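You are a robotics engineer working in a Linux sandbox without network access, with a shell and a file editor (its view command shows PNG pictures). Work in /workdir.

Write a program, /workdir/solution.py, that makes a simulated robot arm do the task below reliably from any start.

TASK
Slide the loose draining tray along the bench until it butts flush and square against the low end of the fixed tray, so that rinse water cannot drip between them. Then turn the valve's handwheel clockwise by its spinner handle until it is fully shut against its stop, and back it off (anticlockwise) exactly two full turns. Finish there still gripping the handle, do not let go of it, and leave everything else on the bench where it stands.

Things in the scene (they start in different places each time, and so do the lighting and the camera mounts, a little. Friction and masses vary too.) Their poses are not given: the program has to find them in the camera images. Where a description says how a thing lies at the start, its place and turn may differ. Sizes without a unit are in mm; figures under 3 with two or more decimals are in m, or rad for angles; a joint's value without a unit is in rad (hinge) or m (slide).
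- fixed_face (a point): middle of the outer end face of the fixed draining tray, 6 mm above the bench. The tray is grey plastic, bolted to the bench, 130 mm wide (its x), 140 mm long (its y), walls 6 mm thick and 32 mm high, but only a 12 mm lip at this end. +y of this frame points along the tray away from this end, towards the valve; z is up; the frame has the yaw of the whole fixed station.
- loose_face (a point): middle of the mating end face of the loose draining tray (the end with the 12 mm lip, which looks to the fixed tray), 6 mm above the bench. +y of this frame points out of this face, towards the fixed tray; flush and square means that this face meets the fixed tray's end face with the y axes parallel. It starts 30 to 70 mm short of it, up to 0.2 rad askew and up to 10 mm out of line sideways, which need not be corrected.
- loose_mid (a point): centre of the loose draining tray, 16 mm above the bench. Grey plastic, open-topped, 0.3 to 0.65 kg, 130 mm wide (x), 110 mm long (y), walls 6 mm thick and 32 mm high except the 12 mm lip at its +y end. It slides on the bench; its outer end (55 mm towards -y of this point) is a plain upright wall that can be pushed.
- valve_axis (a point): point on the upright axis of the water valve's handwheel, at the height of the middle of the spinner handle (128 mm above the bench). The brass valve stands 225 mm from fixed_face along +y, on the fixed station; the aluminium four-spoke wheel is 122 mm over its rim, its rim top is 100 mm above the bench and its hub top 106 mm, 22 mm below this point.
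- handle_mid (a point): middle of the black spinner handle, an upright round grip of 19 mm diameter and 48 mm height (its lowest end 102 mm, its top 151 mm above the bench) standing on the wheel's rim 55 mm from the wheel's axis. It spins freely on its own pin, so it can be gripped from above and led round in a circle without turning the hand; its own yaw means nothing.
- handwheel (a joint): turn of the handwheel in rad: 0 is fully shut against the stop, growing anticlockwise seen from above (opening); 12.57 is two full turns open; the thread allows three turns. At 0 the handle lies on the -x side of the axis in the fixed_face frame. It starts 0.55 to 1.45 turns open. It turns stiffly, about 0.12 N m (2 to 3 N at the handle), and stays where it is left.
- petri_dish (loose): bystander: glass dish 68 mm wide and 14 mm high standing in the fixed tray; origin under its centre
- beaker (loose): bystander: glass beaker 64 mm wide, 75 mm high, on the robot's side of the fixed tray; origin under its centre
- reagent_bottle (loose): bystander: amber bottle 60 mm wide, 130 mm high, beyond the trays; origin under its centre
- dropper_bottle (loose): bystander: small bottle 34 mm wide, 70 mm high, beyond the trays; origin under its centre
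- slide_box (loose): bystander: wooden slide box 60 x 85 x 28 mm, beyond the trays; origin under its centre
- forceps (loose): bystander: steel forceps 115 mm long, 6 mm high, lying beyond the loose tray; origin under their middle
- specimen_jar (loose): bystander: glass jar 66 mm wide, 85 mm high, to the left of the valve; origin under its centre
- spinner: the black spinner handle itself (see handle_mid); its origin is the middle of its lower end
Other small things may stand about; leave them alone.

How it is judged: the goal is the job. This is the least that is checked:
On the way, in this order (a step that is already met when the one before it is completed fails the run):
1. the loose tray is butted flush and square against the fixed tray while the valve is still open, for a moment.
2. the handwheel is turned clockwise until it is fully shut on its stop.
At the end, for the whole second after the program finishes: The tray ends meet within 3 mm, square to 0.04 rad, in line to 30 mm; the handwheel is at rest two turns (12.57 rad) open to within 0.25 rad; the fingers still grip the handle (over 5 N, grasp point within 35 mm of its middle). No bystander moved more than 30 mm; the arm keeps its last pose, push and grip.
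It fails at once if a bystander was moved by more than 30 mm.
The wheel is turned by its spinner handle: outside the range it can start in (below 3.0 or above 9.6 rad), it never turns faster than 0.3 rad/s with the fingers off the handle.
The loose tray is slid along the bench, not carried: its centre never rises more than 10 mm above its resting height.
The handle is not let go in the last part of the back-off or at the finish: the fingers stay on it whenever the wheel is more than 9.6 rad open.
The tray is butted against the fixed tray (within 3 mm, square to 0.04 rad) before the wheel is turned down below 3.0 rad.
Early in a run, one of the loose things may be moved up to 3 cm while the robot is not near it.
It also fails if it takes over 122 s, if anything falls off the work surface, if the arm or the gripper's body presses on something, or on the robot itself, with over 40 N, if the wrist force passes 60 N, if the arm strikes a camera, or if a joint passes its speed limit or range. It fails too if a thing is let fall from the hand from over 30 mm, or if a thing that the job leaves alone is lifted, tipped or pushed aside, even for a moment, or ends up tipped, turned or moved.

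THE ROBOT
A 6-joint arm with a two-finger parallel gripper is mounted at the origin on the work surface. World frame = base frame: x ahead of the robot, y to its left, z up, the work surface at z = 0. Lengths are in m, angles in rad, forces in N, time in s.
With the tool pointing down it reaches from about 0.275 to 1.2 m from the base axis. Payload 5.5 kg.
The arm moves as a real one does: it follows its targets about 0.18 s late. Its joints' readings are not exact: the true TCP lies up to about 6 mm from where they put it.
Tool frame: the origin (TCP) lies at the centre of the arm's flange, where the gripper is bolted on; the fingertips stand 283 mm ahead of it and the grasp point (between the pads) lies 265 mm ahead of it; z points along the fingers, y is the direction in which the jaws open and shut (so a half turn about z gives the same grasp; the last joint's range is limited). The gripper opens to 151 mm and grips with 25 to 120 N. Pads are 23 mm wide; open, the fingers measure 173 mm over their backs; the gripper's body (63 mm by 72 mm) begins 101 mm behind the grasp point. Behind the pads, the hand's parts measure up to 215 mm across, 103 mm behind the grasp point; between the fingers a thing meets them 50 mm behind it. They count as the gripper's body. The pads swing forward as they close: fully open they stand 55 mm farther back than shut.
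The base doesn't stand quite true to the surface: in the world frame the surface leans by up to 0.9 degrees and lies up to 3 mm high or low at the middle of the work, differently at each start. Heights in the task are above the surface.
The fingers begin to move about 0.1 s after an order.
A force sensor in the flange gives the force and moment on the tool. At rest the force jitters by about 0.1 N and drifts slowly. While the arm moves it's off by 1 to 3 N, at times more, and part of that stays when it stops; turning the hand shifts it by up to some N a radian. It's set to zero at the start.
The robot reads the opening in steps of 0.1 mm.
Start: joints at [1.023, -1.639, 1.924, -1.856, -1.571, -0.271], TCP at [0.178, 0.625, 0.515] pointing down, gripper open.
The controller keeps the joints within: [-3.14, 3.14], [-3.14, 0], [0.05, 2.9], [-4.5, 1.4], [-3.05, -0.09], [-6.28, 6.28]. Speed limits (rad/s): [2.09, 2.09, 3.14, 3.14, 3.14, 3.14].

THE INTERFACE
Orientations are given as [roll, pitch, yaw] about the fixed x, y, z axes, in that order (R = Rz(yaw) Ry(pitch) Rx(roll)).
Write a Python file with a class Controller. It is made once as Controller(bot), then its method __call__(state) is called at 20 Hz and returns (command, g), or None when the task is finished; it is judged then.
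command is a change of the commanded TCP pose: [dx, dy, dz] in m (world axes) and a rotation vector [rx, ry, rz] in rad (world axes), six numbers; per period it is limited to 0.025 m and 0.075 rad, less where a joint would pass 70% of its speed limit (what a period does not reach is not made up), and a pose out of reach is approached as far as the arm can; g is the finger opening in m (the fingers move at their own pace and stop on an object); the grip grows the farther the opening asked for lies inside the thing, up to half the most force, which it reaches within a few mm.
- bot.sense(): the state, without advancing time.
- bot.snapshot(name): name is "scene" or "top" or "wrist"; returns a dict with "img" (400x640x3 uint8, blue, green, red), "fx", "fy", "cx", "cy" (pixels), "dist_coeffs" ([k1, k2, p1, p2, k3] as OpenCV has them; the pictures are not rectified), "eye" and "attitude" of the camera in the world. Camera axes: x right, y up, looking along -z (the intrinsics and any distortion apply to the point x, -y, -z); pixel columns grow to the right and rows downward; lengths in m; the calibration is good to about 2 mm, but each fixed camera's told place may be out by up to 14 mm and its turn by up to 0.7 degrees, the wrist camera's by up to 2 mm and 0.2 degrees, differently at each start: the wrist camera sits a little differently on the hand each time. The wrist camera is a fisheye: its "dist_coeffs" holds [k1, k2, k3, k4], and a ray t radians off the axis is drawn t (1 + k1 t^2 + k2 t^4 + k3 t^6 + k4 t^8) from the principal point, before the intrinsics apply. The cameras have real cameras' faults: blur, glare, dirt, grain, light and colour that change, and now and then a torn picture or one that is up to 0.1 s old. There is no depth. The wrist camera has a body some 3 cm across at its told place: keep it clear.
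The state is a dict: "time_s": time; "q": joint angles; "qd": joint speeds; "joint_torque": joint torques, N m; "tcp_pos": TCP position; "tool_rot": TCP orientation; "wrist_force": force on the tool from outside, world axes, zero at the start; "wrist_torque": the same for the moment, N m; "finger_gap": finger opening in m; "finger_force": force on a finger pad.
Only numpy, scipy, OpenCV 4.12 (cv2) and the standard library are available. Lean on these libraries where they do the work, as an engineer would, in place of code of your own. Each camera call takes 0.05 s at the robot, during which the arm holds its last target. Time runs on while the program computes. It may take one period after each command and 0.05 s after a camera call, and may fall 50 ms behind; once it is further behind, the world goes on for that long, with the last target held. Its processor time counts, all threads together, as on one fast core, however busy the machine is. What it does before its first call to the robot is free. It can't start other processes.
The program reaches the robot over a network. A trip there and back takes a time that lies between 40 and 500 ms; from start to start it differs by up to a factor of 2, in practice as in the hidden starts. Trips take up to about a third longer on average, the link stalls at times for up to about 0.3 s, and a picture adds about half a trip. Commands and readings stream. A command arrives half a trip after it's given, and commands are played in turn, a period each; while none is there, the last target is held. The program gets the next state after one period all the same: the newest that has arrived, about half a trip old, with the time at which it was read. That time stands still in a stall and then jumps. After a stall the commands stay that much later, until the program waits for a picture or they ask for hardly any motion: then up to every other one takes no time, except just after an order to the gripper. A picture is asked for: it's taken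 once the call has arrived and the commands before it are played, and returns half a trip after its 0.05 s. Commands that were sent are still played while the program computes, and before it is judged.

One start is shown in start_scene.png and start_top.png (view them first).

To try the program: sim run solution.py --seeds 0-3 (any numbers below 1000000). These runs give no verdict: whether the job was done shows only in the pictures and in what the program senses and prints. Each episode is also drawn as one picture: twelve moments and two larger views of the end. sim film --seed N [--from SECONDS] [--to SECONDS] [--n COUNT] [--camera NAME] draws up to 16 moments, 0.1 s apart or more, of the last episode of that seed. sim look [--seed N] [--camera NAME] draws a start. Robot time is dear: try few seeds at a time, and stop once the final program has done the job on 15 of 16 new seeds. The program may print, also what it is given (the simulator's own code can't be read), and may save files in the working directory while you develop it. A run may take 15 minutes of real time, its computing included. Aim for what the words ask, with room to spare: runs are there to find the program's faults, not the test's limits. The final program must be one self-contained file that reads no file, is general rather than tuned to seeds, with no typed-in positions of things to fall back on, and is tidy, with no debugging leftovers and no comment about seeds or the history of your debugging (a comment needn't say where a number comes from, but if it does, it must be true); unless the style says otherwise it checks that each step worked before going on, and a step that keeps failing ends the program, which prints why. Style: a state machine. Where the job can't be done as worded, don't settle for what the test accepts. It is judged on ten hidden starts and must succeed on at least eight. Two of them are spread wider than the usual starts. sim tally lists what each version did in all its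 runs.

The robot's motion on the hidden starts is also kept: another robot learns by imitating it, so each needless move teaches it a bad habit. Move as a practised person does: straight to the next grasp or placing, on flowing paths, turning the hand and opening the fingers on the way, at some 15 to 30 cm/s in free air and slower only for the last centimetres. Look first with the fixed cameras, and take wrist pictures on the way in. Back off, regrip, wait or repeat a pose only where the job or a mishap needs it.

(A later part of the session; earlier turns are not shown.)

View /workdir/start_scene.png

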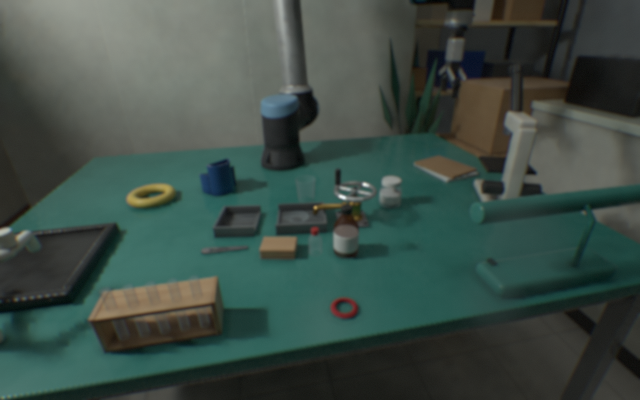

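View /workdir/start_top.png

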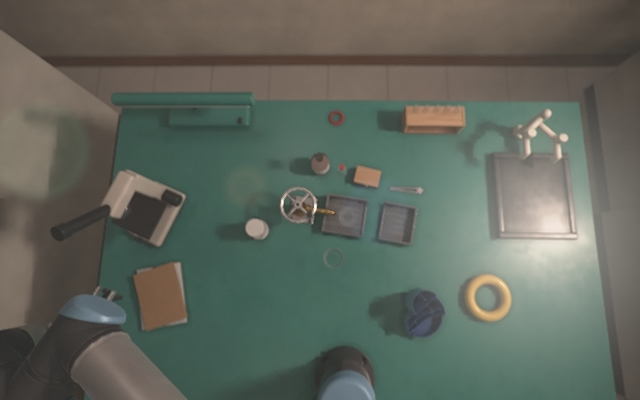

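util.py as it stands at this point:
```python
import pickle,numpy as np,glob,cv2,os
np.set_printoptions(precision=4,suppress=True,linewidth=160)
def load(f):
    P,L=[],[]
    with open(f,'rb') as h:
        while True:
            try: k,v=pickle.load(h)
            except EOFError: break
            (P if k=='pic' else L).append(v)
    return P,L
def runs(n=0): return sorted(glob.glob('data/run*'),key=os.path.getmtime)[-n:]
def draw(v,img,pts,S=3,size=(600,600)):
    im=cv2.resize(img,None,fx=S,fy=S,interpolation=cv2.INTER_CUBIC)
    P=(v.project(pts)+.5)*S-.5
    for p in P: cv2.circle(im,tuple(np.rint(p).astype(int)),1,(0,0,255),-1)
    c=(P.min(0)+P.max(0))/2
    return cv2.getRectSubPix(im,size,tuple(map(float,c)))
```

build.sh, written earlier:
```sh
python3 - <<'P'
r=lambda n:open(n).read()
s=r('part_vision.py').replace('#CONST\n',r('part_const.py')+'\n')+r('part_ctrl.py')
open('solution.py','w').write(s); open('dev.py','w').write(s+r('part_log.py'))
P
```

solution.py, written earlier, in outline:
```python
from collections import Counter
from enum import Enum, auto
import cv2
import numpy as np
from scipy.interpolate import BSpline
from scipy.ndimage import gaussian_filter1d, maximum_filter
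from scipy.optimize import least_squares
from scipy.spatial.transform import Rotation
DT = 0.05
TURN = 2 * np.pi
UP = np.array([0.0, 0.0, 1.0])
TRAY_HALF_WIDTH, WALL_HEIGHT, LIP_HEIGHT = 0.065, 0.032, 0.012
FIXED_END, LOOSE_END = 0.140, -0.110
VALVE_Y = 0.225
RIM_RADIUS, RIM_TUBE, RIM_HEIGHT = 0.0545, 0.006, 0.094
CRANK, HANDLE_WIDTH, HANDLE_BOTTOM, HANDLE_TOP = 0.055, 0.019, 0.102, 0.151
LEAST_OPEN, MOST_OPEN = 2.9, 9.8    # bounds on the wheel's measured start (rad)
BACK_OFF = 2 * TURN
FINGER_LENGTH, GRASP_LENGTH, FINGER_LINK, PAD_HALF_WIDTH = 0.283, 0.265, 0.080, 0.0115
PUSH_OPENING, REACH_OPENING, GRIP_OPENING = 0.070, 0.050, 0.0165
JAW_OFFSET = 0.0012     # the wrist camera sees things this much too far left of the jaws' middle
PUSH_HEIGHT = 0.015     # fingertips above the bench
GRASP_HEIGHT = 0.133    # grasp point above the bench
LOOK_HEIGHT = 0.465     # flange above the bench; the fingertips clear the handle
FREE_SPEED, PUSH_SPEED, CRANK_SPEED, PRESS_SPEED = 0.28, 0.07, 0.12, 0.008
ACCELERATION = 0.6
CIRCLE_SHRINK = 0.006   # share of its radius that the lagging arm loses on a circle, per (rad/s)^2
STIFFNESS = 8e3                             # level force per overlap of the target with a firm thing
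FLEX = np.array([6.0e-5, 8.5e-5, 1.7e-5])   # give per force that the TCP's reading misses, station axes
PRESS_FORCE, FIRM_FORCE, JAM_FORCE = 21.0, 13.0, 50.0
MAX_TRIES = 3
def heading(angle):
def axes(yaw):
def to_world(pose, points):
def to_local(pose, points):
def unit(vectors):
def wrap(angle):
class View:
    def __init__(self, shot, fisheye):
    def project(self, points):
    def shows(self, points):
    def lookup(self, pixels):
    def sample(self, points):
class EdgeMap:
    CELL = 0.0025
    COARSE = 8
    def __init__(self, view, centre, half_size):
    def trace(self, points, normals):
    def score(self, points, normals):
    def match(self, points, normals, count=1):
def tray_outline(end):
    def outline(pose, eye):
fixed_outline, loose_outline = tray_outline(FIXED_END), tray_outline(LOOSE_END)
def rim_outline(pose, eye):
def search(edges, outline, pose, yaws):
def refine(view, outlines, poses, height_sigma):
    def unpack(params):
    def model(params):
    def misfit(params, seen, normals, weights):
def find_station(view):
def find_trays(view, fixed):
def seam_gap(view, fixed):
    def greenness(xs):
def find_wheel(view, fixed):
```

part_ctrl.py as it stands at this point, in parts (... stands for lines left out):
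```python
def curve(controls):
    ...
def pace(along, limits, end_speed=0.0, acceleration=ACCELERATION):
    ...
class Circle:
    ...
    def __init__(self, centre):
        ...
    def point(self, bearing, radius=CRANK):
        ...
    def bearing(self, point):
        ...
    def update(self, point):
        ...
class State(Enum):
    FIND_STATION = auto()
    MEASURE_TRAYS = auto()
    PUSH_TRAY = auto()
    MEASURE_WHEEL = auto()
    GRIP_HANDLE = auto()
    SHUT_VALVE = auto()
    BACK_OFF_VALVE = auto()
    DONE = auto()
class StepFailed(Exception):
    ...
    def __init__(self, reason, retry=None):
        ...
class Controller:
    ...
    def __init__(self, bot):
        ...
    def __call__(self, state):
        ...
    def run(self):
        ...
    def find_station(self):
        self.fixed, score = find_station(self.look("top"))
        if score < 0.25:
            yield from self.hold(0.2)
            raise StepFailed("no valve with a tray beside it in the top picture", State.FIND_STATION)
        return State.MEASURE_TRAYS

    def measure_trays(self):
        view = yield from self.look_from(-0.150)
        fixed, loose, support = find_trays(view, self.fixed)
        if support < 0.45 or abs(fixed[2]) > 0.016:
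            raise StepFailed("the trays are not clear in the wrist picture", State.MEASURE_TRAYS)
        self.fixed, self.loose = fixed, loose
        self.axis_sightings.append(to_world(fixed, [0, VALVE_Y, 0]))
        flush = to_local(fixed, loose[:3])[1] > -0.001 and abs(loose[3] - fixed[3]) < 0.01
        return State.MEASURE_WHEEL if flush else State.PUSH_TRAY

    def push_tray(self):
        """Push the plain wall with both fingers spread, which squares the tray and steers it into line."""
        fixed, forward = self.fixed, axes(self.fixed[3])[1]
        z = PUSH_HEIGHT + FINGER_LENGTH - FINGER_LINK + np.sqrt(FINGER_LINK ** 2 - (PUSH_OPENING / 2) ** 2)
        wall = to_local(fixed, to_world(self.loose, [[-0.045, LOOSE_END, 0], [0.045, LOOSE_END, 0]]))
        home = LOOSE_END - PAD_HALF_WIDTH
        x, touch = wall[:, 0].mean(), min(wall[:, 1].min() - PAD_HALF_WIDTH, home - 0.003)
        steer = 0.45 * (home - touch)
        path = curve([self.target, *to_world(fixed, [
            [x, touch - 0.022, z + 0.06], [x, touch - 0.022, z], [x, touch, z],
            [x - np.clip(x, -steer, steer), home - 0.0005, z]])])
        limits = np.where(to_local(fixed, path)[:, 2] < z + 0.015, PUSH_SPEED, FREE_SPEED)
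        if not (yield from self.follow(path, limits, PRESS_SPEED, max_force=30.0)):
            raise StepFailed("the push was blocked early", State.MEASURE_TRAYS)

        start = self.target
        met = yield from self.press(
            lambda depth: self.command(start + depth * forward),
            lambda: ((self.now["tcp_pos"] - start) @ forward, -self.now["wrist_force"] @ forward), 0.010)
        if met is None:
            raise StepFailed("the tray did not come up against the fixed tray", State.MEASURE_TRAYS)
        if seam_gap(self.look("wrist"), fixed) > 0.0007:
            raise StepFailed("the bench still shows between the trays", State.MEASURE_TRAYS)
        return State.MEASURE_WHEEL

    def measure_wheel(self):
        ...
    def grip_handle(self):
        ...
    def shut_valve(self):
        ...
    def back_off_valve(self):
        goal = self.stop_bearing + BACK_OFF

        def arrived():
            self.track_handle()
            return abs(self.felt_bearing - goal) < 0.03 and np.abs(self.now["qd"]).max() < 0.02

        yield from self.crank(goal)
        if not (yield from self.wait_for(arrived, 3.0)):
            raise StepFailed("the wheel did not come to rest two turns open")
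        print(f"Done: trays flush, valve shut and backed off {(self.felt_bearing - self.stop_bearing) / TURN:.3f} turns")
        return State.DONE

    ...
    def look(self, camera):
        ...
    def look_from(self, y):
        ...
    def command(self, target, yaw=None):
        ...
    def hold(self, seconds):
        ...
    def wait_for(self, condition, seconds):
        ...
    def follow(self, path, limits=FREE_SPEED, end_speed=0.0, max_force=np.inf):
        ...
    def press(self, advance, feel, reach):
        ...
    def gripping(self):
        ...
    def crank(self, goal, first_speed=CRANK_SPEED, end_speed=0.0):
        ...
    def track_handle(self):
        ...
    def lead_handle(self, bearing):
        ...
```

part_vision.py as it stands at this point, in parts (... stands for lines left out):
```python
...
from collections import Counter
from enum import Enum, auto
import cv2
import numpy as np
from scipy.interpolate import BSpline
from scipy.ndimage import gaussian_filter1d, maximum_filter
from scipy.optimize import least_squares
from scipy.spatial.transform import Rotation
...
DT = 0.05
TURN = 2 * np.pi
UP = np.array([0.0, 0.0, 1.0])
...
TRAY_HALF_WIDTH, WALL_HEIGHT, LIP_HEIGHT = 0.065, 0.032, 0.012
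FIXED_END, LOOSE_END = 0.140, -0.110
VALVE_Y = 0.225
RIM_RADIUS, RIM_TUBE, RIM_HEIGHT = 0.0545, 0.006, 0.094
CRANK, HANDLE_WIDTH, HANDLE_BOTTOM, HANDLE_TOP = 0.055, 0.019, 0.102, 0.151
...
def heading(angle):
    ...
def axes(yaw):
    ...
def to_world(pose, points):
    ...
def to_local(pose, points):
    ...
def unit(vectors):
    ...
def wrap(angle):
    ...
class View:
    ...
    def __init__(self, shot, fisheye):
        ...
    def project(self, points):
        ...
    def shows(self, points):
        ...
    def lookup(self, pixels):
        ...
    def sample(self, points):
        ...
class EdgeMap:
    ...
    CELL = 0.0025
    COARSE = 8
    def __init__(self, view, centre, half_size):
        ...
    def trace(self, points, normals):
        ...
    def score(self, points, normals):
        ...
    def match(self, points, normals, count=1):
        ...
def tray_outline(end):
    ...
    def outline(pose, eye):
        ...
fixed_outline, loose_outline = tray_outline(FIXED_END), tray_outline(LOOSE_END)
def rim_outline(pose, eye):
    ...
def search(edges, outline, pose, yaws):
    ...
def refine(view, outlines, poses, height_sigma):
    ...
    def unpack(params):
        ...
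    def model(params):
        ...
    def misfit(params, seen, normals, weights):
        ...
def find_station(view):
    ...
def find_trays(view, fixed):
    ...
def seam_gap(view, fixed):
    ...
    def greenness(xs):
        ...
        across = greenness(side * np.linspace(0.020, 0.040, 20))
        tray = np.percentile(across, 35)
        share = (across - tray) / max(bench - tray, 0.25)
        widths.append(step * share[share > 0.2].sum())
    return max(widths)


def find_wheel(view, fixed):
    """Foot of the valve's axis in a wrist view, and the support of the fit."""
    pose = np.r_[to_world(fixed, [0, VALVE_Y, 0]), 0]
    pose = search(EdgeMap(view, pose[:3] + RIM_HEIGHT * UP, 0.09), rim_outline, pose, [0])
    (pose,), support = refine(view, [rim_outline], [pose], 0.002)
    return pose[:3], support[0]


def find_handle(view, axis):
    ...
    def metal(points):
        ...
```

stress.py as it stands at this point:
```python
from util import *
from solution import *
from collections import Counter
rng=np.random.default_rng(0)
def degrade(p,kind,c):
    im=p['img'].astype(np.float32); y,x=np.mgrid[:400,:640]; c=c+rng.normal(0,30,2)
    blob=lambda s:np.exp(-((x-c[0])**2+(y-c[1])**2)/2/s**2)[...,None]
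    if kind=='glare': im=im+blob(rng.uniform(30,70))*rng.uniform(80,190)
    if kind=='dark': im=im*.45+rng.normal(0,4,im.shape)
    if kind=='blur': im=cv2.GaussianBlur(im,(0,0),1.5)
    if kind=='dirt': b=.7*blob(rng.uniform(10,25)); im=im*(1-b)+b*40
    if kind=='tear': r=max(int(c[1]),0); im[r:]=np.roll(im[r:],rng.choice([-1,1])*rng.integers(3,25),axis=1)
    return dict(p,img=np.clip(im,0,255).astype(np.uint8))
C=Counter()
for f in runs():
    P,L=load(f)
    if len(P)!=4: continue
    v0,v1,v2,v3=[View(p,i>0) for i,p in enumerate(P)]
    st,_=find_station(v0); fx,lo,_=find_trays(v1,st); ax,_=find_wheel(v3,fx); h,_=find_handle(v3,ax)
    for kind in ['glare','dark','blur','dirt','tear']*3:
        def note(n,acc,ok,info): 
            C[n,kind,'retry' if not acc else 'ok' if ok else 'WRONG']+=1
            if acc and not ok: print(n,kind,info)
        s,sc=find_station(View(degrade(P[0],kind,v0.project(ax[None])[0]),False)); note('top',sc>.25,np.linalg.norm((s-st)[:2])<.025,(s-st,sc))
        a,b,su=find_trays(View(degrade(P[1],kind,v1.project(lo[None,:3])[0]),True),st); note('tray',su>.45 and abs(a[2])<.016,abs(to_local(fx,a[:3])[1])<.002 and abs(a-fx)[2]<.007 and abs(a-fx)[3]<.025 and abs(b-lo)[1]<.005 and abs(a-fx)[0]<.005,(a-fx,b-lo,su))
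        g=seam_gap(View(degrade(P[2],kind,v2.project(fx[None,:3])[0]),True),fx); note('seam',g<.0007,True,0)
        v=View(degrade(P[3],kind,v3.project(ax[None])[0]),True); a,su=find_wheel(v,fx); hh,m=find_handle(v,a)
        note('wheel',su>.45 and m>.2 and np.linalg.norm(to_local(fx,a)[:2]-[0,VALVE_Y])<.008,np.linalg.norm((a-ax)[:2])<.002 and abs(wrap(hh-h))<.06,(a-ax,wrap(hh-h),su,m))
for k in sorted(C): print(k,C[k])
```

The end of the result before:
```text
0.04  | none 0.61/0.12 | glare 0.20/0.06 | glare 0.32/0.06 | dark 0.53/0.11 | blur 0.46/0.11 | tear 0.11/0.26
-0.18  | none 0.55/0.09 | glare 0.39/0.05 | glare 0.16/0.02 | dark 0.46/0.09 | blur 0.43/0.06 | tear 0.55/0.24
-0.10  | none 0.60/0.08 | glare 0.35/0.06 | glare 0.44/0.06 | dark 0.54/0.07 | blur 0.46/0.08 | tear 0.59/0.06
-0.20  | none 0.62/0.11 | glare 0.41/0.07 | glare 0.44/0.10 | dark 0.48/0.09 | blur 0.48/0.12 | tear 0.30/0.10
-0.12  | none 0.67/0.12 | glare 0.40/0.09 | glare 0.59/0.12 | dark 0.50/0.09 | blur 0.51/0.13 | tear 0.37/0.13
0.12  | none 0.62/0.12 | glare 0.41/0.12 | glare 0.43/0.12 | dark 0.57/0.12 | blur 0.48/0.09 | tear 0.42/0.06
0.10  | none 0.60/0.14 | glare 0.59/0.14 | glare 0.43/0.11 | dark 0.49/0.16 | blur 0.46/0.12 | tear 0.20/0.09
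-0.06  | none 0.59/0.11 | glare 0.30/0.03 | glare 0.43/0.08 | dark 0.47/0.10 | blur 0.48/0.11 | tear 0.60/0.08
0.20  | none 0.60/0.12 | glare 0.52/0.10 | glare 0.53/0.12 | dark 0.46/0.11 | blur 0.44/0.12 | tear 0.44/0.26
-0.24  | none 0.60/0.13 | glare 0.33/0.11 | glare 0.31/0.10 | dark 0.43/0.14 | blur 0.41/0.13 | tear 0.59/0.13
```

```bash
cd /workdir; python3 - <<'E'
def rep(a,b):
    global s
    assert a in s,a
    s=s.replace(a,b)
s=open('part_ctrl.py').read()
rep('''        self.fixed, score = find_station(self.look("top"))
        if score < 0.25:
''','''        """A clear match in the top picture is enough; a faint one must show in two pictures."""
        before = self.fixed
        self.fixed, score = find_station(self.look("top"))
        repeated = before is not None and np.linalg.norm((self.fixed - before)[:2]) < 0.015
        if score < (0.08 if repeated else 0.35):
''')
rep('''        print(f"Done: trays flush, valve shut and backed off {(self.felt_bearing - self.stop_bearing) / TURN:.3f} turns")''','''        turns = (self.felt_bearing - self.stop_bearing) / TURN
        print(f"Done: trays flush, valve shut and backed off {turns:.3f} turns")''')
open('part_ctrl.py','w').write(s)
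E
sh build.sh; python3 stress.py
cp dev.py fault.py; cat >> fault.py <<'E'
_n = Counter(); _fh = find_handle; _sg = seam_gap; _ft = find_trays
def seam_gap(v, f):
    g = _sg(v, _n['true']); print('gap', g); return g
def find_trays(v, f):
    a, b, s = _ft(v, f); _n['t'] += 1; print('trays', to_local(a, b[:3]), b[3] - a[3], s); _n['true'] = a.copy()
    if _n['t'] == 1: a[:3] -= .003 * axes(a[3])[1]
    return a, b, s
def find_handle(v, a):
    b, m = _fh(v, a); _n['h'] += 1
    return (b + np.pi if _n['h'] == 1 else b), m
LEAST_OPEN = 0.5
_C = Controller
class Controller(_C):
    def press(s, *a):
        _n['p'] += 1
        if _n['p'] == 1:
            yield from s.hold(.6); return 0.0
        return (yield from super().press(*a))
E
sim run fault.py --seeds 5; mv data/run_357639.pkl data/fault.pkl
```

```text
tray dark (array([-0.0019,  0.0001, -0.0018, -0.0511]), array([ 0.0005, -0.0002, -0.0018, -0.012 ]), np.float64(0.4583333333333333))
top tear (array([0.0045, 0.0346, 0.    , 0.02  ]), np.float64(0.4865388084075346))
top tear (array([0.   , 0.055, 0.   , 0.   ]), np.float64(0.37949899252241964))
tray tear (array([-0.0006,  0.0015,  0.0006, -0.012 ]), array([-0.0231,  0.0057,  0.0006, -0.0119]), np.float64(0.9166666666666666))
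top tear (array([-0.2513, -0.5741,  0.    ,  0.14  ]), np.float64(0.2717773194595902))
top tear (array([-0.0025,  0.03  ,  0.    ,  0.    ]), np.float64(0.25642082774172575))
top tear (array([ 0.   , -0.045,  0.   ,  0.   ]), np.float64(0.3543789842302773))
wheel tear (array([ 0.0062, -0.0009, -0.0007]), np.float64(0.017453292519943542), np.float64(0.6416666666666667), np.float32(0.82473946))
top tear (array([ 0.    , -0.0275,  0.    ,  0.    ]), np.float64(0.6489919658844491))
tray tear (array([-0.    , -0.    ,  0.0002, -0.0002]), array([-0.0232, -0.0064,  0.0002, -0.0061]), np.float64(0.675))
tray tear (array([-0.0068, -0.0006,  0.0007, -0.0603]), array([-0.0059, -0.0003,  0.0007, -0.0049]), np.float64(0.5087719298245614))
tray tear (array([ 0.0005, -0.0022,  0.0013,  0.0028]), array([0.0239, 0.0018, 0.0013, 0.0125]), np.float64(0.9122807017543859))
wheel tear (array([ 0.0077,  0.0008, -0.0005]), np.float64(0.0), np.float64(0.75), np.float32(1.0414553))
top tear (array([-0.2515, -0.4979,  0.    ,  0.06  ]), np.float64(0.2593166026971821))
top tear (array([-0.002 , -0.0397,  0.    , -0.02  ]), np.float64(0.5654443183257567))
('seam', 'blur', 'ok') 18
('seam', 'dark', 'ok') 18
('seam', 'dirt', 'ok') 18
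('seam', 'glare', 'ok') 18
('seam', 'tear', 'ok') 18
('top', 'blur', 'ok') 18
('top', 'dark', 'ok') 18
('top', 'dirt', 'ok') 18
('top', 'glare', 'ok') 16
('top', 'glare', 'retry') 2
('top', 'tear', 'WRONG') 8
('top', 'tear', 'ok') 8
('top', 'tear', 'retry') 2
('tray', 'blur', 'ok') 18
('tray', 'dark', 'WRONG') 1
('tray', 'dark', 'ok') 17
('tray', 'dirt', 'ok') 18
('tray', 'glare', 'ok') 18
('tray', 'tear', 'WRONG') 4
('tray', 'tear', 'ok') 14
('wheel', 'blur', 'ok') 18
('wheel', 'dark', 'ok') 18
('wheel', 'dirt', 'ok') 17
('wheel', 'dirt', 'retry') 1
('wheel', 'glare', 'ok') 14
('wheel', 'glare', 'retry') 4
('wheel', 'tear', 'WRONG') 2
('wheel', 'tear', 'ok') 5
('wheel', 'tear', 'retry') 11
seed 5: ran (38.48 s, 0.18 s of it while the program computed)
  peaks (forces smoothed over 0.04 s; joint_speed as a share of its limit): {'wrist_N': 19.38, 'joint_speed': 0.31}
  printed:
    data/run_357639.pkl
    trays [ 0.0012 -0.0544  0.    ] -0.18364664367904682 0.9875
    gap 0.0
    Trying again after GRIP_HANDLE: the fingers did not close on the handle
    Done: trays flush, valve shut and backed off 1.997 turns
seed 5 drawn, picture: /workdir/pics/film_13_5.png
1 run
```

```bash
cd /workdir; cat > t8.py <<'E'
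from util import *
from solution import *
T=[]
for f in ['data/fault.pkl']+runs():
    P,L=load(f); st,_=find_station(View(P[0],False)); fx,lo,_=find_trays(View(P[1],True),st); p=P[3 if len(P)==8 else 2]; v=View(p,True)
    x,y=np.meshgrid(np.linspace(-.04,.04,60),np.arange(-.008,.008,.001)); g,b=v.sample(to_world(fx,np.dstack([x,y,x*0+.012])))
    l=search(EdgeMap(v,to_world(fx,[0,-.055,.02]),.085),loose_outline,fx,[fx[3]])
    (l,),su=refine(v,[loose_outline],[l],.002)
    print(f,np.round(g.mean(1),2),np.round(b.mean(1)-b.mean(),2),to_local(fx,l[:3])*1e3,l[3]-fx[3],su)
    T.append(cv2.resize((p['img'][40:130,210:410]*(200/np.percentile(p['img'][40:130,210:410],99))).clip(0,255).astype('uint8'),None,fx=5,fy=5,interpolation=cv2.INTER_CUBIC))
cv2.imwrite('m.png',np.vstack(T[:2]))
E
python3 t8.py
```

View /workdir/m.png

```text
data/fault.pkl [-0.07 -0.07 -0.06 -0.06 -0.06 -0.04 -0.02 -0.01 -0.03 -0.05 -0.06 -0.06 -0.06 -0.06 -0.07 -0.07] [ 0.04  0.12  0.13  0.13  0.11  0.01 -0.18 -0.23 -0.05  0.11  0.15  0.15  0.12  0.01 -0.22 -0.41] [-2.5126 -1.8653 -4.861 ] -0.0004130256045335734 [0.975]
data/run_355078.pkl [-0.04 -0.04 -0.04 -0.04 -0.04 -0.04 -0.04 -0.04 -0.04 -0.04 -0.04 -0.04 -0.04 -0.04 -0.04 -0.04] [-0.17 -0.16 -0.1   0.01  0.08  0.08  0.06  0.05  0.05  0.07  0.08  0.06  0.05  0.04 -0.03 -0.18] [-15.254    0.6885  -3.476 ] -0.0016096116748652578 [0.8125]
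data/run_358321.pkl [-0.01 -0.01 -0.01 -0.01 -0.01 -0.01 -0.01 -0.01 -0.01 -0.01 -0.01 -0.01 -0.01 -0.01 -0.01 -0.01] [-0.21 -0.19 -0.08  0.05  0.1   0.09  0.07  0.07  0.07  0.07  0.06  0.05  0.03  0.01 -0.04 -0.13] [-7.5985  0.759  -3.5013] -0.0009378777174826047 [0.775]
data/run_356859.pkl [0.01 0.01 0.01 0.01 0.01 0.01 0.01 0.01 0.01 0.01 0.01 0.01 0.01 0.01 0.01 0.01] [-0.16 -0.11 -0.    0.08  0.09  0.07  0.06  0.05  0.06  0.08  0.08  0.06  0.05 -0.01 -0.13 -0.26] [-0.4326  0.0023 -2.9725] 0.008446923219122215 [0.7875]
data/run_329345.pkl [0.15 0.15 0.14 0.14 0.14 0.14 0.14 0.14 0.14 0.14 0.14 0.14 0.14 0.14 0.14 0.15] [-0.18 -0.18 -0.11 -0.    0.06  0.06  0.05  0.05  0.05  0.07  0.09  0.08  0.08  0.06 -0.02 -0.17] [ 0.9096  7.309  -3.2686] 0.003568096464900139 [0.9375]
data/run_375397.pkl [-0.03 -0.03 -0.03 -0.03 -0.03 -0.03 -0.03 -0.03 -0.03 -0.03 -0.03 -0.03 -0.03 -0.03 -0.03 -0.03] [-0.15 -0.13 -0.05  0.03  0.08  0.08  0.08  0.07  0.07  0.07  0.08  0.09  0.08  0.03 -0.12 -0.32] [ 1.9713  0.7961 -3.5182] 0.0006543902241516464 [0.75]
data/run_385622.pkl [-0.01 -0.02 -0.02 -0.02 -0.02 -0.02 -0.01 -0.01 -0.01 -0.02 -0.02 -0.01 -0.01 -0.01 -0.01 -0.01] [-0.15 -0.15 -0.07  0.04  0.1   0.09  0.06  0.04  0.04  0.05  0.06  0.05  0.04  0.03 -0.04 -0.18] [ 0.9371  7.4988 -3.5683] 0.0029077169774702205 [0.9875]
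data/run_394211.pkl [0.02 0.02 0.02 0.02 0.02 0.02 0.02 0.02 0.02 0.02 0.02 0.02 0.02 0.03 0.03 0.03] [-0.11 -0.11 -0.06  0.    0.04  0.05  0.05  0.04  0.04  0.06  0.08  0.09  0.09  0.06 -0.06 -0.27] [ 1.3487  7.1486 -2.9659] 0.0025535177413976637 [0.875]
```

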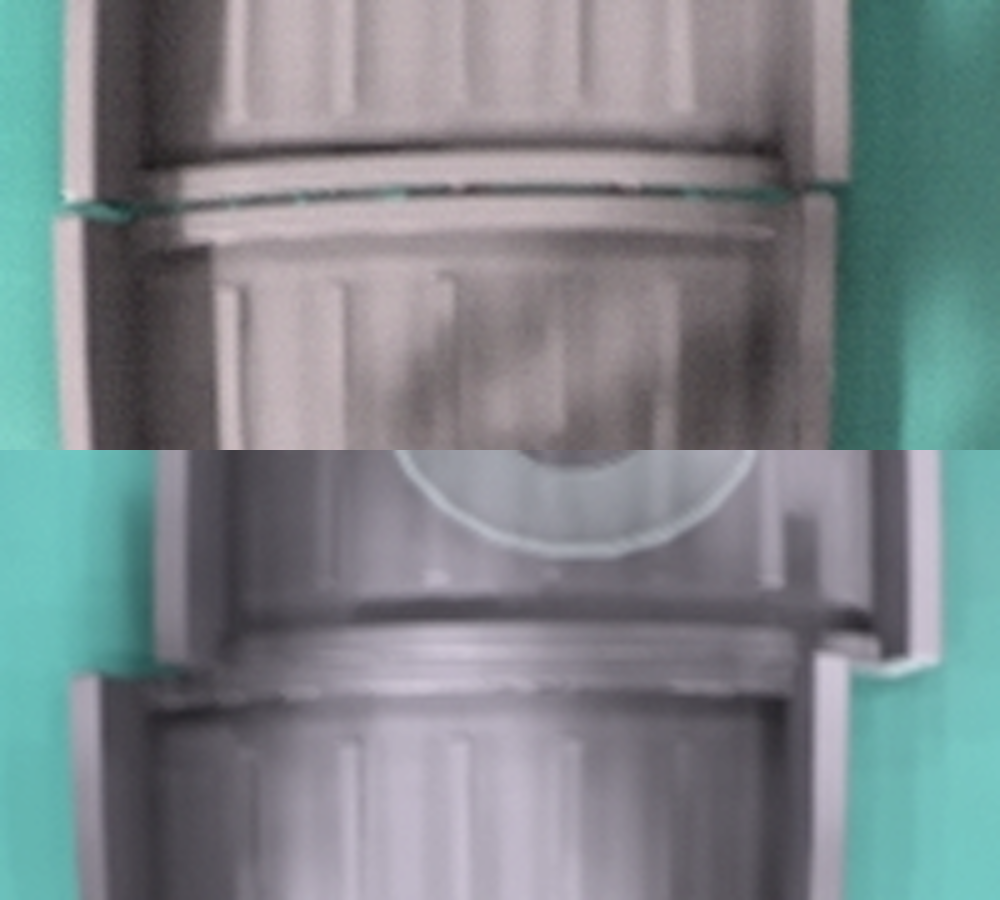

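```bash
cd /workdir; python3 - <<'E'
def rep(a,b):
    global s
    assert a in s,a
    s=s.replace(a,b)
s=open('part_vision.py').read()
a=s.index('def seam_gap');b=s.index('def find_wheel')
s=s[:a]+'''def seam_greenness(view, fixed):
    """How strongly the bench shows as a line between the trays' lips, on the seam's worse side."""
    lines = []
    for side in (-1, 1):
        x, y = np.meshgrid(side * np.linspace(0.005, 0.040, 40), np.arange(-0.008, 0.008, 0.0005))
        green, _ = view.sample(to_world(fixed, np.dstack([x, y, np.full_like(x, LIP_HEIGHT)])))
        across = green.mean(axis=1)
        flanks = np.maximum(np.minimum.accumulate(across), np.minimum.accumulate(across[::-1])[::-1])
        lines.append(np.max(across - np.maximum(flanks, np.median(across))))
    return max(lines)


'''+s[b:]
open('part_vision.py','w').write(s)
s=open('part_ctrl.py').read()
rep('seam_gap(self.look("wrist"), fixed) > 0.0007','seam_greenness(self.look("wrist"), fixed) > 0.06')
rep("if support < 0.45 or abs(fixed[2])","if support < 0.55 or abs(fixed[2])")
a=s.index("        self.fixed, self.loose = fixed, loose"); b=s.index("    def push_tray")
s=s[:a]+'''        self.loose = loose
        apart = to_local(fixed, loose[:3])[1] < -0.010      # lips that touch are hard to tell apart
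        if apart or not self.axis_sightings:
            self.fixed = fixed
            self.axis_sightings.append(to_world(fixed, [0, VALVE_Y, 0]))
        return State.PUSH_TRAY

'''+s[b:]
open('part_ctrl.py','w').write(s)
E
sh build.sh; sed -i 's/seam_gap/seam_greenness/g' vis.py stress.py; sed -i 's/g<.0007/g<.06/; s/sc>.25/sc>.35/; s/su>.45 and abs/su>.55 and abs/; s/)<.008,/)<.004,/' stress.py
python3 - <<'E'
from util import *
from solution import *
for f in ['data/fault.pkl']+runs():
    P,L=load(f); st,_=find_station(View(P[0],False)); fx,lo,_=find_trays(View(P[1],True),st); print(f,seam_greenness(View(P[3 if len(P)==8 else 2],True),fx))
E
python3 stress.py | grep -v "'ok'"
cp dev.py fault.py; cat >> fault.py <<'E'
_n = Counter(); _C = Controller; PAD_HALF_WIDTH += .003
class Controller(_C):
    def press(s, *a):
        global PAD_HALF_WIDTH
        _n['p'] += 1
        if _n['p'] == 1:
            PAD_HALF_WIDTH -= .003
            yield from s.hold(.6); return 0.0
        return (yield from super().press(*a))
E
sim run fault.py --seeds 5; mv data/run_357639.pkl data/fault2.pkl
```

```bash
cd /workdir; sed -n '1,55p;/^# -* motion/,$p' solution.py; awk 'length>120' solution.py
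```

```text
data/fault.pkl 0.06293686
data/run_355078.pkl 0.0016547367
data/run_358321.pkl 0.0
data/run_356859.pkl 0.0013107881
data/run_329345.pkl 0.002503559
data/run_375397.pkl 0.0004786104
data/run_385622.pkl 0.0014179898
data/run_394211.pkl 0.0017081257
tray tear (array([ 0.0002,  0.0003, -0.0017,  0.0023]), array([ 0.027 , -0.0074, -0.0017,  0.005 ]), np.float64(0.675))
top tear (array([0.   , 0.035, 0.   , 0.   ]), np.float64(0.5429383948185171))
top tear (array([-0.0025,  0.055 ,  0.    ,  0.    ]), np.float64(0.3812469469858064))
wheel glare (array([-0.    , -0.0001, -0.0003]), np.float64(-3.141592653589793), np.float64(0.85), np.float32(0.28842163))
('top', 'glare', 'retry') 4
('top', 'tear', 'WRONG') 2
('top', 'tear', 'retry') 6
('tray', 'tear', 'WRONG') 1
('tray', 'tear', 'retry') 1
('wheel', 'dirt', 'retry') 1
('wheel', 'glare', 'WRONG') 1
('wheel', 'glare', 'retry') 3
('wheel', 'tear', 'retry') 12
seed 5: ran (32.36 s, 0.27 s of it while the program computed)
  peaks (forces smoothed over 0.04 s; joint_speed as a share of its limit): {'wrist_N': 19.85, 'joint_speed': 0.31}
  printed:
    data/run_357639.pkl
    Trying again after PUSH_TRAY: the bench still shows between the trays
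    Done: trays flush, valve shut and backed off 1.997 turns
seed 5 drawn, picture: /workdir/pics/film_14_5.png
1 run
```

```text
"""Butt the loose draining tray against the fixed one, shut the valve, back it off two turns.

The top camera finds the station; the wrist camera measures the trays and the handwheel on the
way in; the wrist force tells when the trays meet and when the wheel is on its stop.
A pose of a thing is [x, y, z, yaw], with z the height of the bench under it.
"""
from collections import Counter
from enum import Enum, auto

import cv2
import numpy as np
from scipy.interpolate import BSpline
from scipy.ndimage import gaussian_filter1d, maximum_filter
from scipy.optimize import least_squares
from scipy.spatial.transform import Rotation

cv2.setNumThreads(1)

DT = 0.05
TURN = 2 * np.pi
UP = np.array([0.0, 0.0, 1.0])

# The station (m). Each tray's frame lies in its mating face.
TRAY_HALF_WIDTH, WALL_HEIGHT, LIP_HEIGHT = 0.065, 0.032, 0.012
FIXED_END, LOOSE_END = 0.140, -0.110
VALVE_Y = 0.225
RIM_RADIUS, RIM_TUBE, RIM_HEIGHT = 0.0545, 0.006, 0.094
CRANK, HANDLE_WIDTH, HANDLE_BOTTOM, HANDLE_TOP = 0.055, 0.019, 0.102, 0.151
LEAST_OPEN, MOST_OPEN = 2.9, 9.8    # bounds on the wheel's measured start (rad)
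BACK_OFF = 2 * TURN

# The hand (m).
FINGER_LENGTH, GRASP_LENGTH, FINGER_LINK, PAD_HALF_WIDTH = 0.283, 0.265, 0.080, 0.0115
PUSH_OPENING, REACH_OPENING, GRIP_OPENING = 0.070, 0.050, 0.0165
JAW_OFFSET = 0.0012     # the wrist camera sees things this much too far left of the jaws' middle
PUSH_HEIGHT = 0.015     # fingertips above the bench
GRASP_HEIGHT = 0.133    # grasp point above the bench
LOOK_HEIGHT = 0.465     # flange above the bench; the fingertips clear the handle

# Motion (m, s).
FREE_SPEED, PUSH_SPEED, CRANK_SPEED, PRESS_SPEED = 0.28, 0.07, 0.12, 0.008
ACCELERATION = 0.6
CIRCLE_SHRINK = 0.006   # share of its radius that the lagging arm loses on a circle, per (rad/s)^2

# Contact (N, m, s).
STIFFNESS = 8e3                             # level force per overlap of the target with a firm thing
FLEX = np.array([6.0e-5, 8.5e-5, 1.7e-5])   # give per force that the TCP's reading misses, station axes
PRESS_FORCE, FIRM_FORCE, JAM_FORCE = 21.0, 13.0, 50.0

MAX_TRIES = 3


# ---------------------------------------------------------------- geometry

def heading(angle):
# ---------------------------------------------------------------- motion

def curve(controls):
    """A smooth path from the first point to the last that rounds the corners between."""
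    degree = min(2, len(controls) - 1)
    knots = np.r_[[0] * degree, np.linspace(0, 1, len(controls) - degree + 1), [1] * degree]
    return BSpline(knots, np.array(controls), degree)(np.linspace(0, 1, 200))


def pace(along, limits, end_speed=0.0, acceleration=ACCELERATION):
    """Distance covered after each period, from rest, under speed limits given along a path."""
    squares = np.r_[0, np.broadcast_to(limits, along.shape)[1:-1], end_speed] ** 2
    gain = 2 * acceleration * along
    squares = np.minimum.accumulate(squares - gain) + gain
    squares = np.minimum.accumulate((squares + gain)[::-1])[::-1] - gain
    speeds = np.sqrt(np.maximum(squares, 1e-12))
    times = np.r_[0, np.cumsum(2 * np.diff(along) / (speeds[1:] + speeds[:-1]))]
    return np.interp(np.linspace(0, times[-1], int(times[-1] / DT) + 2)[1:], times, along)


class Circle:
    """The circle that the TCP follows to turn the wheel, refined by a Kalman filter as it is felt."""

    def __init__(self, centre):
        self.params = np.r_[centre, 0.0, 0.0]       # centre; rise of the circle's +x and +y sides
        self.covariance = np.diag([1.5e-3, 1.5e-3, 1.5e-3, 0.6e-3, 0.6e-3]) ** 2

    def point(self, bearing, radius=CRANK):
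        outward = heading(bearing)
        return self.params[:3] + radius * outward + (self.params[3:] @ outward[:2]) * UP

    def bearing(self, point):
        return np.arctan2(point[1] - self.params[1], point[0] - self.params[0])

    def update(self, point):
        """Take in a point that lies on the true circle."""
        bearing = self.bearing(point)
        c, s, _ = heading(bearing)
        rows = np.array([[c, s, 0, 0, 0], [0, 0, 1, c, s]])
        self.covariance += np.eye(5) * 2e-5 ** 2
        gain = self.covariance @ rows.T @ np.linalg.inv(rows @ self.covariance @ rows.T + np.eye(2) * 6e-4 ** 2)
        self.params = self.params + gain @ rows[:, :3] @ (point - self.point(bearing))
        self.covariance -= gain @ rows @ self.covariance


# ---------------------------------------------------------------- the job

class State(Enum):
    FIND_STATION = auto()
    MEASURE_TRAYS = auto()
    PUSH_TRAY = auto()
    MEASURE_WHEEL = auto()
    GRIP_HANDLE = auto()
    SHUT_VALVE = auto()
    BACK_OFF_VALVE = auto()
    DONE = auto()


class StepFailed(Exception):
    """A step did not work; `retry` is the state to go on from, if there is one."""

    def __init__(self, reason, retry=None):
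        super().__init__(reason)
        self.retry = retry


class Controller:
    """Each state is a generator that yields one command a period and returns the next state."""

    def __init__(self, bot):
        self.bot = bot
        self.now = bot.sense()
        self.target = np.array(self.now["tcp_pos"], float)
        self.yaw = self.now["tool_rot"][2]
        self.opening = PUSH_OPENING
        self.fixed = self.loose = None      # poses of the trays
        self.axis_sightings = []            # where each wrist picture has put the valve's axis
        self.circle = None
        self.bearing = None                 # of the target on the circle, counting whole turns
        self.felt_bearing = None            # the same for the TCP as it is read
        self.stop_bearing = None            # the same for the wheel's stop
        self.failures = Counter()
        self.state = State.FIND_STATION
        self.commands = self.run()

    def __call__(self, state):
        self.now = state
        return next(self.commands, None)

    def run(self):
        steps = {State.FIND_STATION: self.find_station, State.MEASURE_TRAYS: self.measure_trays,
                 State.PUSH_TRAY: self.push_tray, State.MEASURE_WHEEL: self.measure_wheel,
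                 State.GRIP_HANDLE: self.grip_handle, State.SHUT_VALVE: self.shut_valve,
                 State.BACK_OFF_VALVE: self.back_off_valve}
        while self.state is not State.DONE:
            try:
                self.state = yield from steps[self.state]()
            except StepFailed as failure:
                self.failures[self.state] += 1
                if failure.retry is None or self.failures[self.state] >= MAX_TRIES:
                    print(f"Gave up in {self.state.name}: {failure}")
                    return
                print(f"Trying again after {self.state.name}: {failure}")
                self.state = failure.retry

    # ------------------------------------------------------------ states

    def find_station(self):
        """A clear match in the top picture is enough; a faint one must show in two pictures."""
        before = self.fixed
        self.fixed, score = find_station(self.look("top"))
        repeated = before is not None and np.linalg.norm((self.fixed - before)[:2]) < 0.015
        if score < (0.08 if repeated else 0.35):
            yield from self.hold(0.2)
            raise StepFailed("no valve with a tray beside it in the top picture", State.FIND_STATION)
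        return State.MEASURE_TRAYS

    def measure_trays(self):
        view = yield from self.look_from(-0.150)
        fixed, loose, support = find_trays(view, self.fixed)
        if support < 0.55 or abs(fixed[2]) > 0.016:
            raise StepFailed("the trays are not clear in the wrist picture", State.MEASURE_TRAYS)
        self.loose = loose
        apart = to_local(fixed, loose[:3])[1] < -0.010      # lips that touch are hard to tell apart
        if apart or not self.axis_sightings:
            self.fixed = fixed
            self.axis_sightings.append(to_world(fixed, [0, VALVE_Y, 0]))
        return State.PUSH_TRAY

    def push_tray(self):
        """Push the plain wall with both fingers spread, which squares the tray and steers it into line."""
        fixed, forward = self.fixed, axes(self.fixed[3])[1]
        z = PUSH_HEIGHT + FINGER_LENGTH - FINGER_LINK + np.sqrt(FINGER_LINK ** 2 - (PUSH_OPENING / 2) ** 2)
        wall = to_local(fixed, to_world(self.loose, [[-0.045, LOOSE_END, 0], [0.045, LOOSE_END, 0]]))
        home = LOOSE_END - PAD_HALF_WIDTH
        x, touch = wall[:, 0].mean(), min(wall[:, 1].min() - PAD_HALF_WIDTH, home - 0.003)
        steer = 0.45 * (home - touch)
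        path = curve([self.target, *to_world(fixed, [
            [x, touch - 0.022, z + 0.06], [x, touch - 0.022, z], [x, touch, z],
            [x - np.clip(x, -steer, steer), home - 0.0005, z]])])
        limits = np.where(to_local(fixed, path)[:, 2] < z + 0.015, PUSH_SPEED, FREE_SPEED)
        if not (yield from self.follow(path, limits, PRESS_SPEED, max_force=30.0)):
            raise StepFailed("the push was blocked early", State.MEASURE_TRAYS)

        start = self.target
        met = yield from self.press(
            lambda depth: self.command(start + depth * forward),
            lambda: ((self.now["tcp_pos"] - start) @ forward, -self.now["wrist_force"] @ forward), 0.010)
        if met is None:
            raise StepFailed("the tray did not come up against the fixed tray", State.MEASURE_TRAYS)
        if seam_greenness(self.look("wrist"), fixed) > 0.06:
            raise StepFailed("the bench still shows between the trays", State.MEASURE_TRAYS)
        return State.MEASURE_WHEEL

    def measure_wheel(self):
        view = yield from self.look_from(VALVE_Y - 0.085)
        axis, support = find_wheel(view, self.fixed)
        confirmed = any(np.linalg.norm((axis - other)[:2]) < 0.004 for other in self.axis_sightings)
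        self.axis_sightings.append(axis)
        if support < 0.45 or not confirmed:
            raise StepFailed("the wheel is not clear in the wrist picture", State.MEASURE_WHEEL)
        self.bearing, margin = find_handle(view, axis)
        if margin < 0.2:
            raise StepFailed("the handle is not clear in the wrist picture", State.MEASURE_WHEEL)
        self.circle = Circle(axis + np.array([JAW_OFFSET, 0, GRASP_HEIGHT + GRASP_LENGTH]) @ axes(self.fixed[3]))
        return State.GRIP_HANDLE

    def grip_handle(self):
        grasp = self.circle.point(self.bearing)
        self.opening = REACH_OPENING
        yield from self.follow(curve([self.target, np.r_[grasp[:2], self.target[2]], grasp + 0.02 * UP, grasp]))
        yield from self.hold(0.15)      # the arm trails its target
        self.opening = GRIP_OPENING
        if not (yield from self.wait_for(self.gripping, 2.5)):
            self.opening = PUSH_OPENING
            yield from self.hold(0.5)
            raise StepFailed("the fingers did not close on the handle", State.MEASURE_WHEEL)
        self.felt_bearing = self.bearing
        return State.SHUT_VALVE

    def shut_valve(self):
        """Crank to where the stop should be and press on it; near half a turn it may lie one turn further."""
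        least = (self.bearing - self.fixed[3] - np.pi - LEAST_OPEN) % TURN + LEAST_OPEN
        for near in self.bearing - np.arange(least, MOST_OPEN, TURN) + 0.02:
            yield from self.crank(near, CRANK_SPEED / 2.5, PRESS_SPEED)
            met = yield from self.press(
                lambda depth: self.lead_handle(near - depth / CRANK),
                lambda: (CRANK * (near - self.felt_bearing),
                         self.now["wrist_force"] @ heading(self.felt_bearing + np.pi / 2)), 0.012)
            if met is not None:
                self.stop_bearing = near - met / CRANK
                return State.BACK_OFF_VALVE
        raise StepFailed("the wheel did not come up against its stop")

    def back_off_valve(self):
        goal = self.stop_bearing + BACK_OFF

        def arrived():
            self.track_handle()
            return abs(self.felt_bearing - goal) < 0.03 and np.abs(self.now["qd"]).max() < 0.02

        yield from self.crank(goal)
        if not (yield from self.wait_for(arrived, 3.0)):
            raise StepFailed("the wheel did not come to rest two turns open")
        turns = (self.felt_bearing - self.stop_bearing) / TURN
        print(f"Done: trays flush, valve shut and backed off {turns:.3f} turns")
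        return State.DONE

    # ------------------------------------------------------------ looking

    def look(self, camera):
        return View(self.bot.snapshot(camera), fisheye=camera == "wrist")

    def look_from(self, y):
        """Take a wrist picture from over the station's middle line, or from beside it after a poor one."""
        goal = [(0.0, 0.035, -0.035)[self.failures[self.state]], y, LOOK_HEIGHT]
        here = to_local(self.fixed, self.target)
        if here[2] - FINGER_LENGTH < 2 * WALL_HEIGHT:       # ease off the tray's wall, then rise over it
            via = [here + [0, -0.010, 0.003], here + [0, -0.010, 0.12]]
        elif here[2] - FINGER_LENGTH < HANDLE_TOP:          # rise clear of the handle
            via = [here + 0.02 * UP, [*here[:2], LOOK_HEIGHT]]
        else:
            via = []
        yield from self.follow(curve(to_world(self.fixed, [here, *via, goal])))
        yield from self.hold(0.3)
        return self.look("wrist")

    # ------------------------------------------------------------ moving

    def command(self, target, yaw=None):
        yaw = self.yaw if yaw is None else yaw
        change = np.r_[target - self.target, 0, 0, yaw - self.yaw]
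        self.target, self.yaw = target, yaw
        return change, self.opening

    def hold(self, seconds):
        for _ in range(round(seconds / DT)):
            yield self.command(self.target)

    def wait_for(self, condition, seconds):
        for command in self.hold(seconds):
            if condition():
                return True
            yield command
        return False

    def follow(self, path, limits=FREE_SPEED, end_speed=0.0, max_force=np.inf):
        """Move along a path, turning the hand on the way so that its jaws open across the station.

        Returns False if the wrist force cut the move short.
        """
        along = np.r_[0, np.cumsum(np.linalg.norm(np.diff(path, axis=0), axis=1) + 1e-9)]
        bend = np.linalg.norm(np.gradient(np.gradient(path, along, axis=0), along, axis=0), axis=1)
        limits = np.minimum(limits, np.sqrt(ACCELERATION / (bend + 1e-6)))
        yaw, turn = self.yaw, wrap(self.fixed[3] + np.pi / 2 - self.yaw)
        for distance in pace(along, limits, end_speed):
            if np.linalg.norm(self.now["wrist_force"]) > max_force:
                return False
            share = min(distance / (0.8 * along[-1]), 1.0)
            point = np.array([np.interp(distance, along, column) for column in path.T])
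            yield self.command(point, yaw + turn * share ** 2 * (3 - 2 * share))
        return True

    def press(self, advance, feel, reach):
        """Feel forward for a firm stop; returns how far ahead it was met, or None.

        advance(depth) gives the command; feel() gives the depth reached and the resisting force.
        The target never leads the readings by more than makes PRESS_FORCE, however late they are.
        """
        depth, firm_periods = 0.0, 0
        for _ in range(round(8.0 / DT)):
            reached, force = feel()
            contact = reached - max(force, 0.0) * FLEX[1]
            firm_periods = firm_periods + 1 if force > FIRM_FORCE and contact > -reach else 0
            if firm_periods >= 3:
                return contact
            if contact > reach:
                break
            depth += np.clip(contact + PRESS_FORCE / STIFFNESS - depth, 0, PRESS_SPEED * DT)
            yield advance(depth)
        return None

    # ------------------------------------------------------------ cranking

    def gripping(self):
        return self.now["finger_force"] > 10 and abs(self.now["finger_gap"] - HANDLE_WIDTH) < 0.005

    def crank(self, goal, first_speed=CRANK_SPEED, end_speed=0.0):
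        """Lead the handle round to a bearing, gathering speed over the first half turn."""
        start, way = self.bearing, np.sign(goal - self.bearing)
        along = np.linspace(0, CRANK * abs(goal - start), 2000)
        limits = np.interp(along, [0, CRANK * np.pi], [first_speed, CRANK_SPEED])
        for distance in pace(along, limits, end_speed, ACCELERATION / 3):
            yield self.lead_handle(start + way * distance / CRANK)

    def track_handle(self):
        """Count the wheel's turn from the readings, and see that the handle is held and not jammed."""
        self.felt_bearing += wrap(self.circle.bearing(self.now["tcp_pos"]) - self.felt_bearing)
        if not self.gripping():
            raise StepFailed("the handle slipped from the fingers")
        if np.linalg.norm(self.now["wrist_force"]) > JAM_FORCE:
            raise StepFailed("the wheel is jammed")

    def lead_handle(self, bearing):
        """The command for a bearing on the circle, which gives way to forces that do not turn the wheel."""
        self.track_handle()
        frame = axes(self.fixed[3])
        self.circle.update(self.now["tcp_pos"] + (FLEX * (frame @ self.now["wrist_force"])) @ frame)
        radius = CRANK * (1 + CIRCLE_SHRINK * ((bearing - self.bearing) / DT) ** 2)
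        self.bearing = bearing
        return self.command(self.circle.point(bearing, radius))
```

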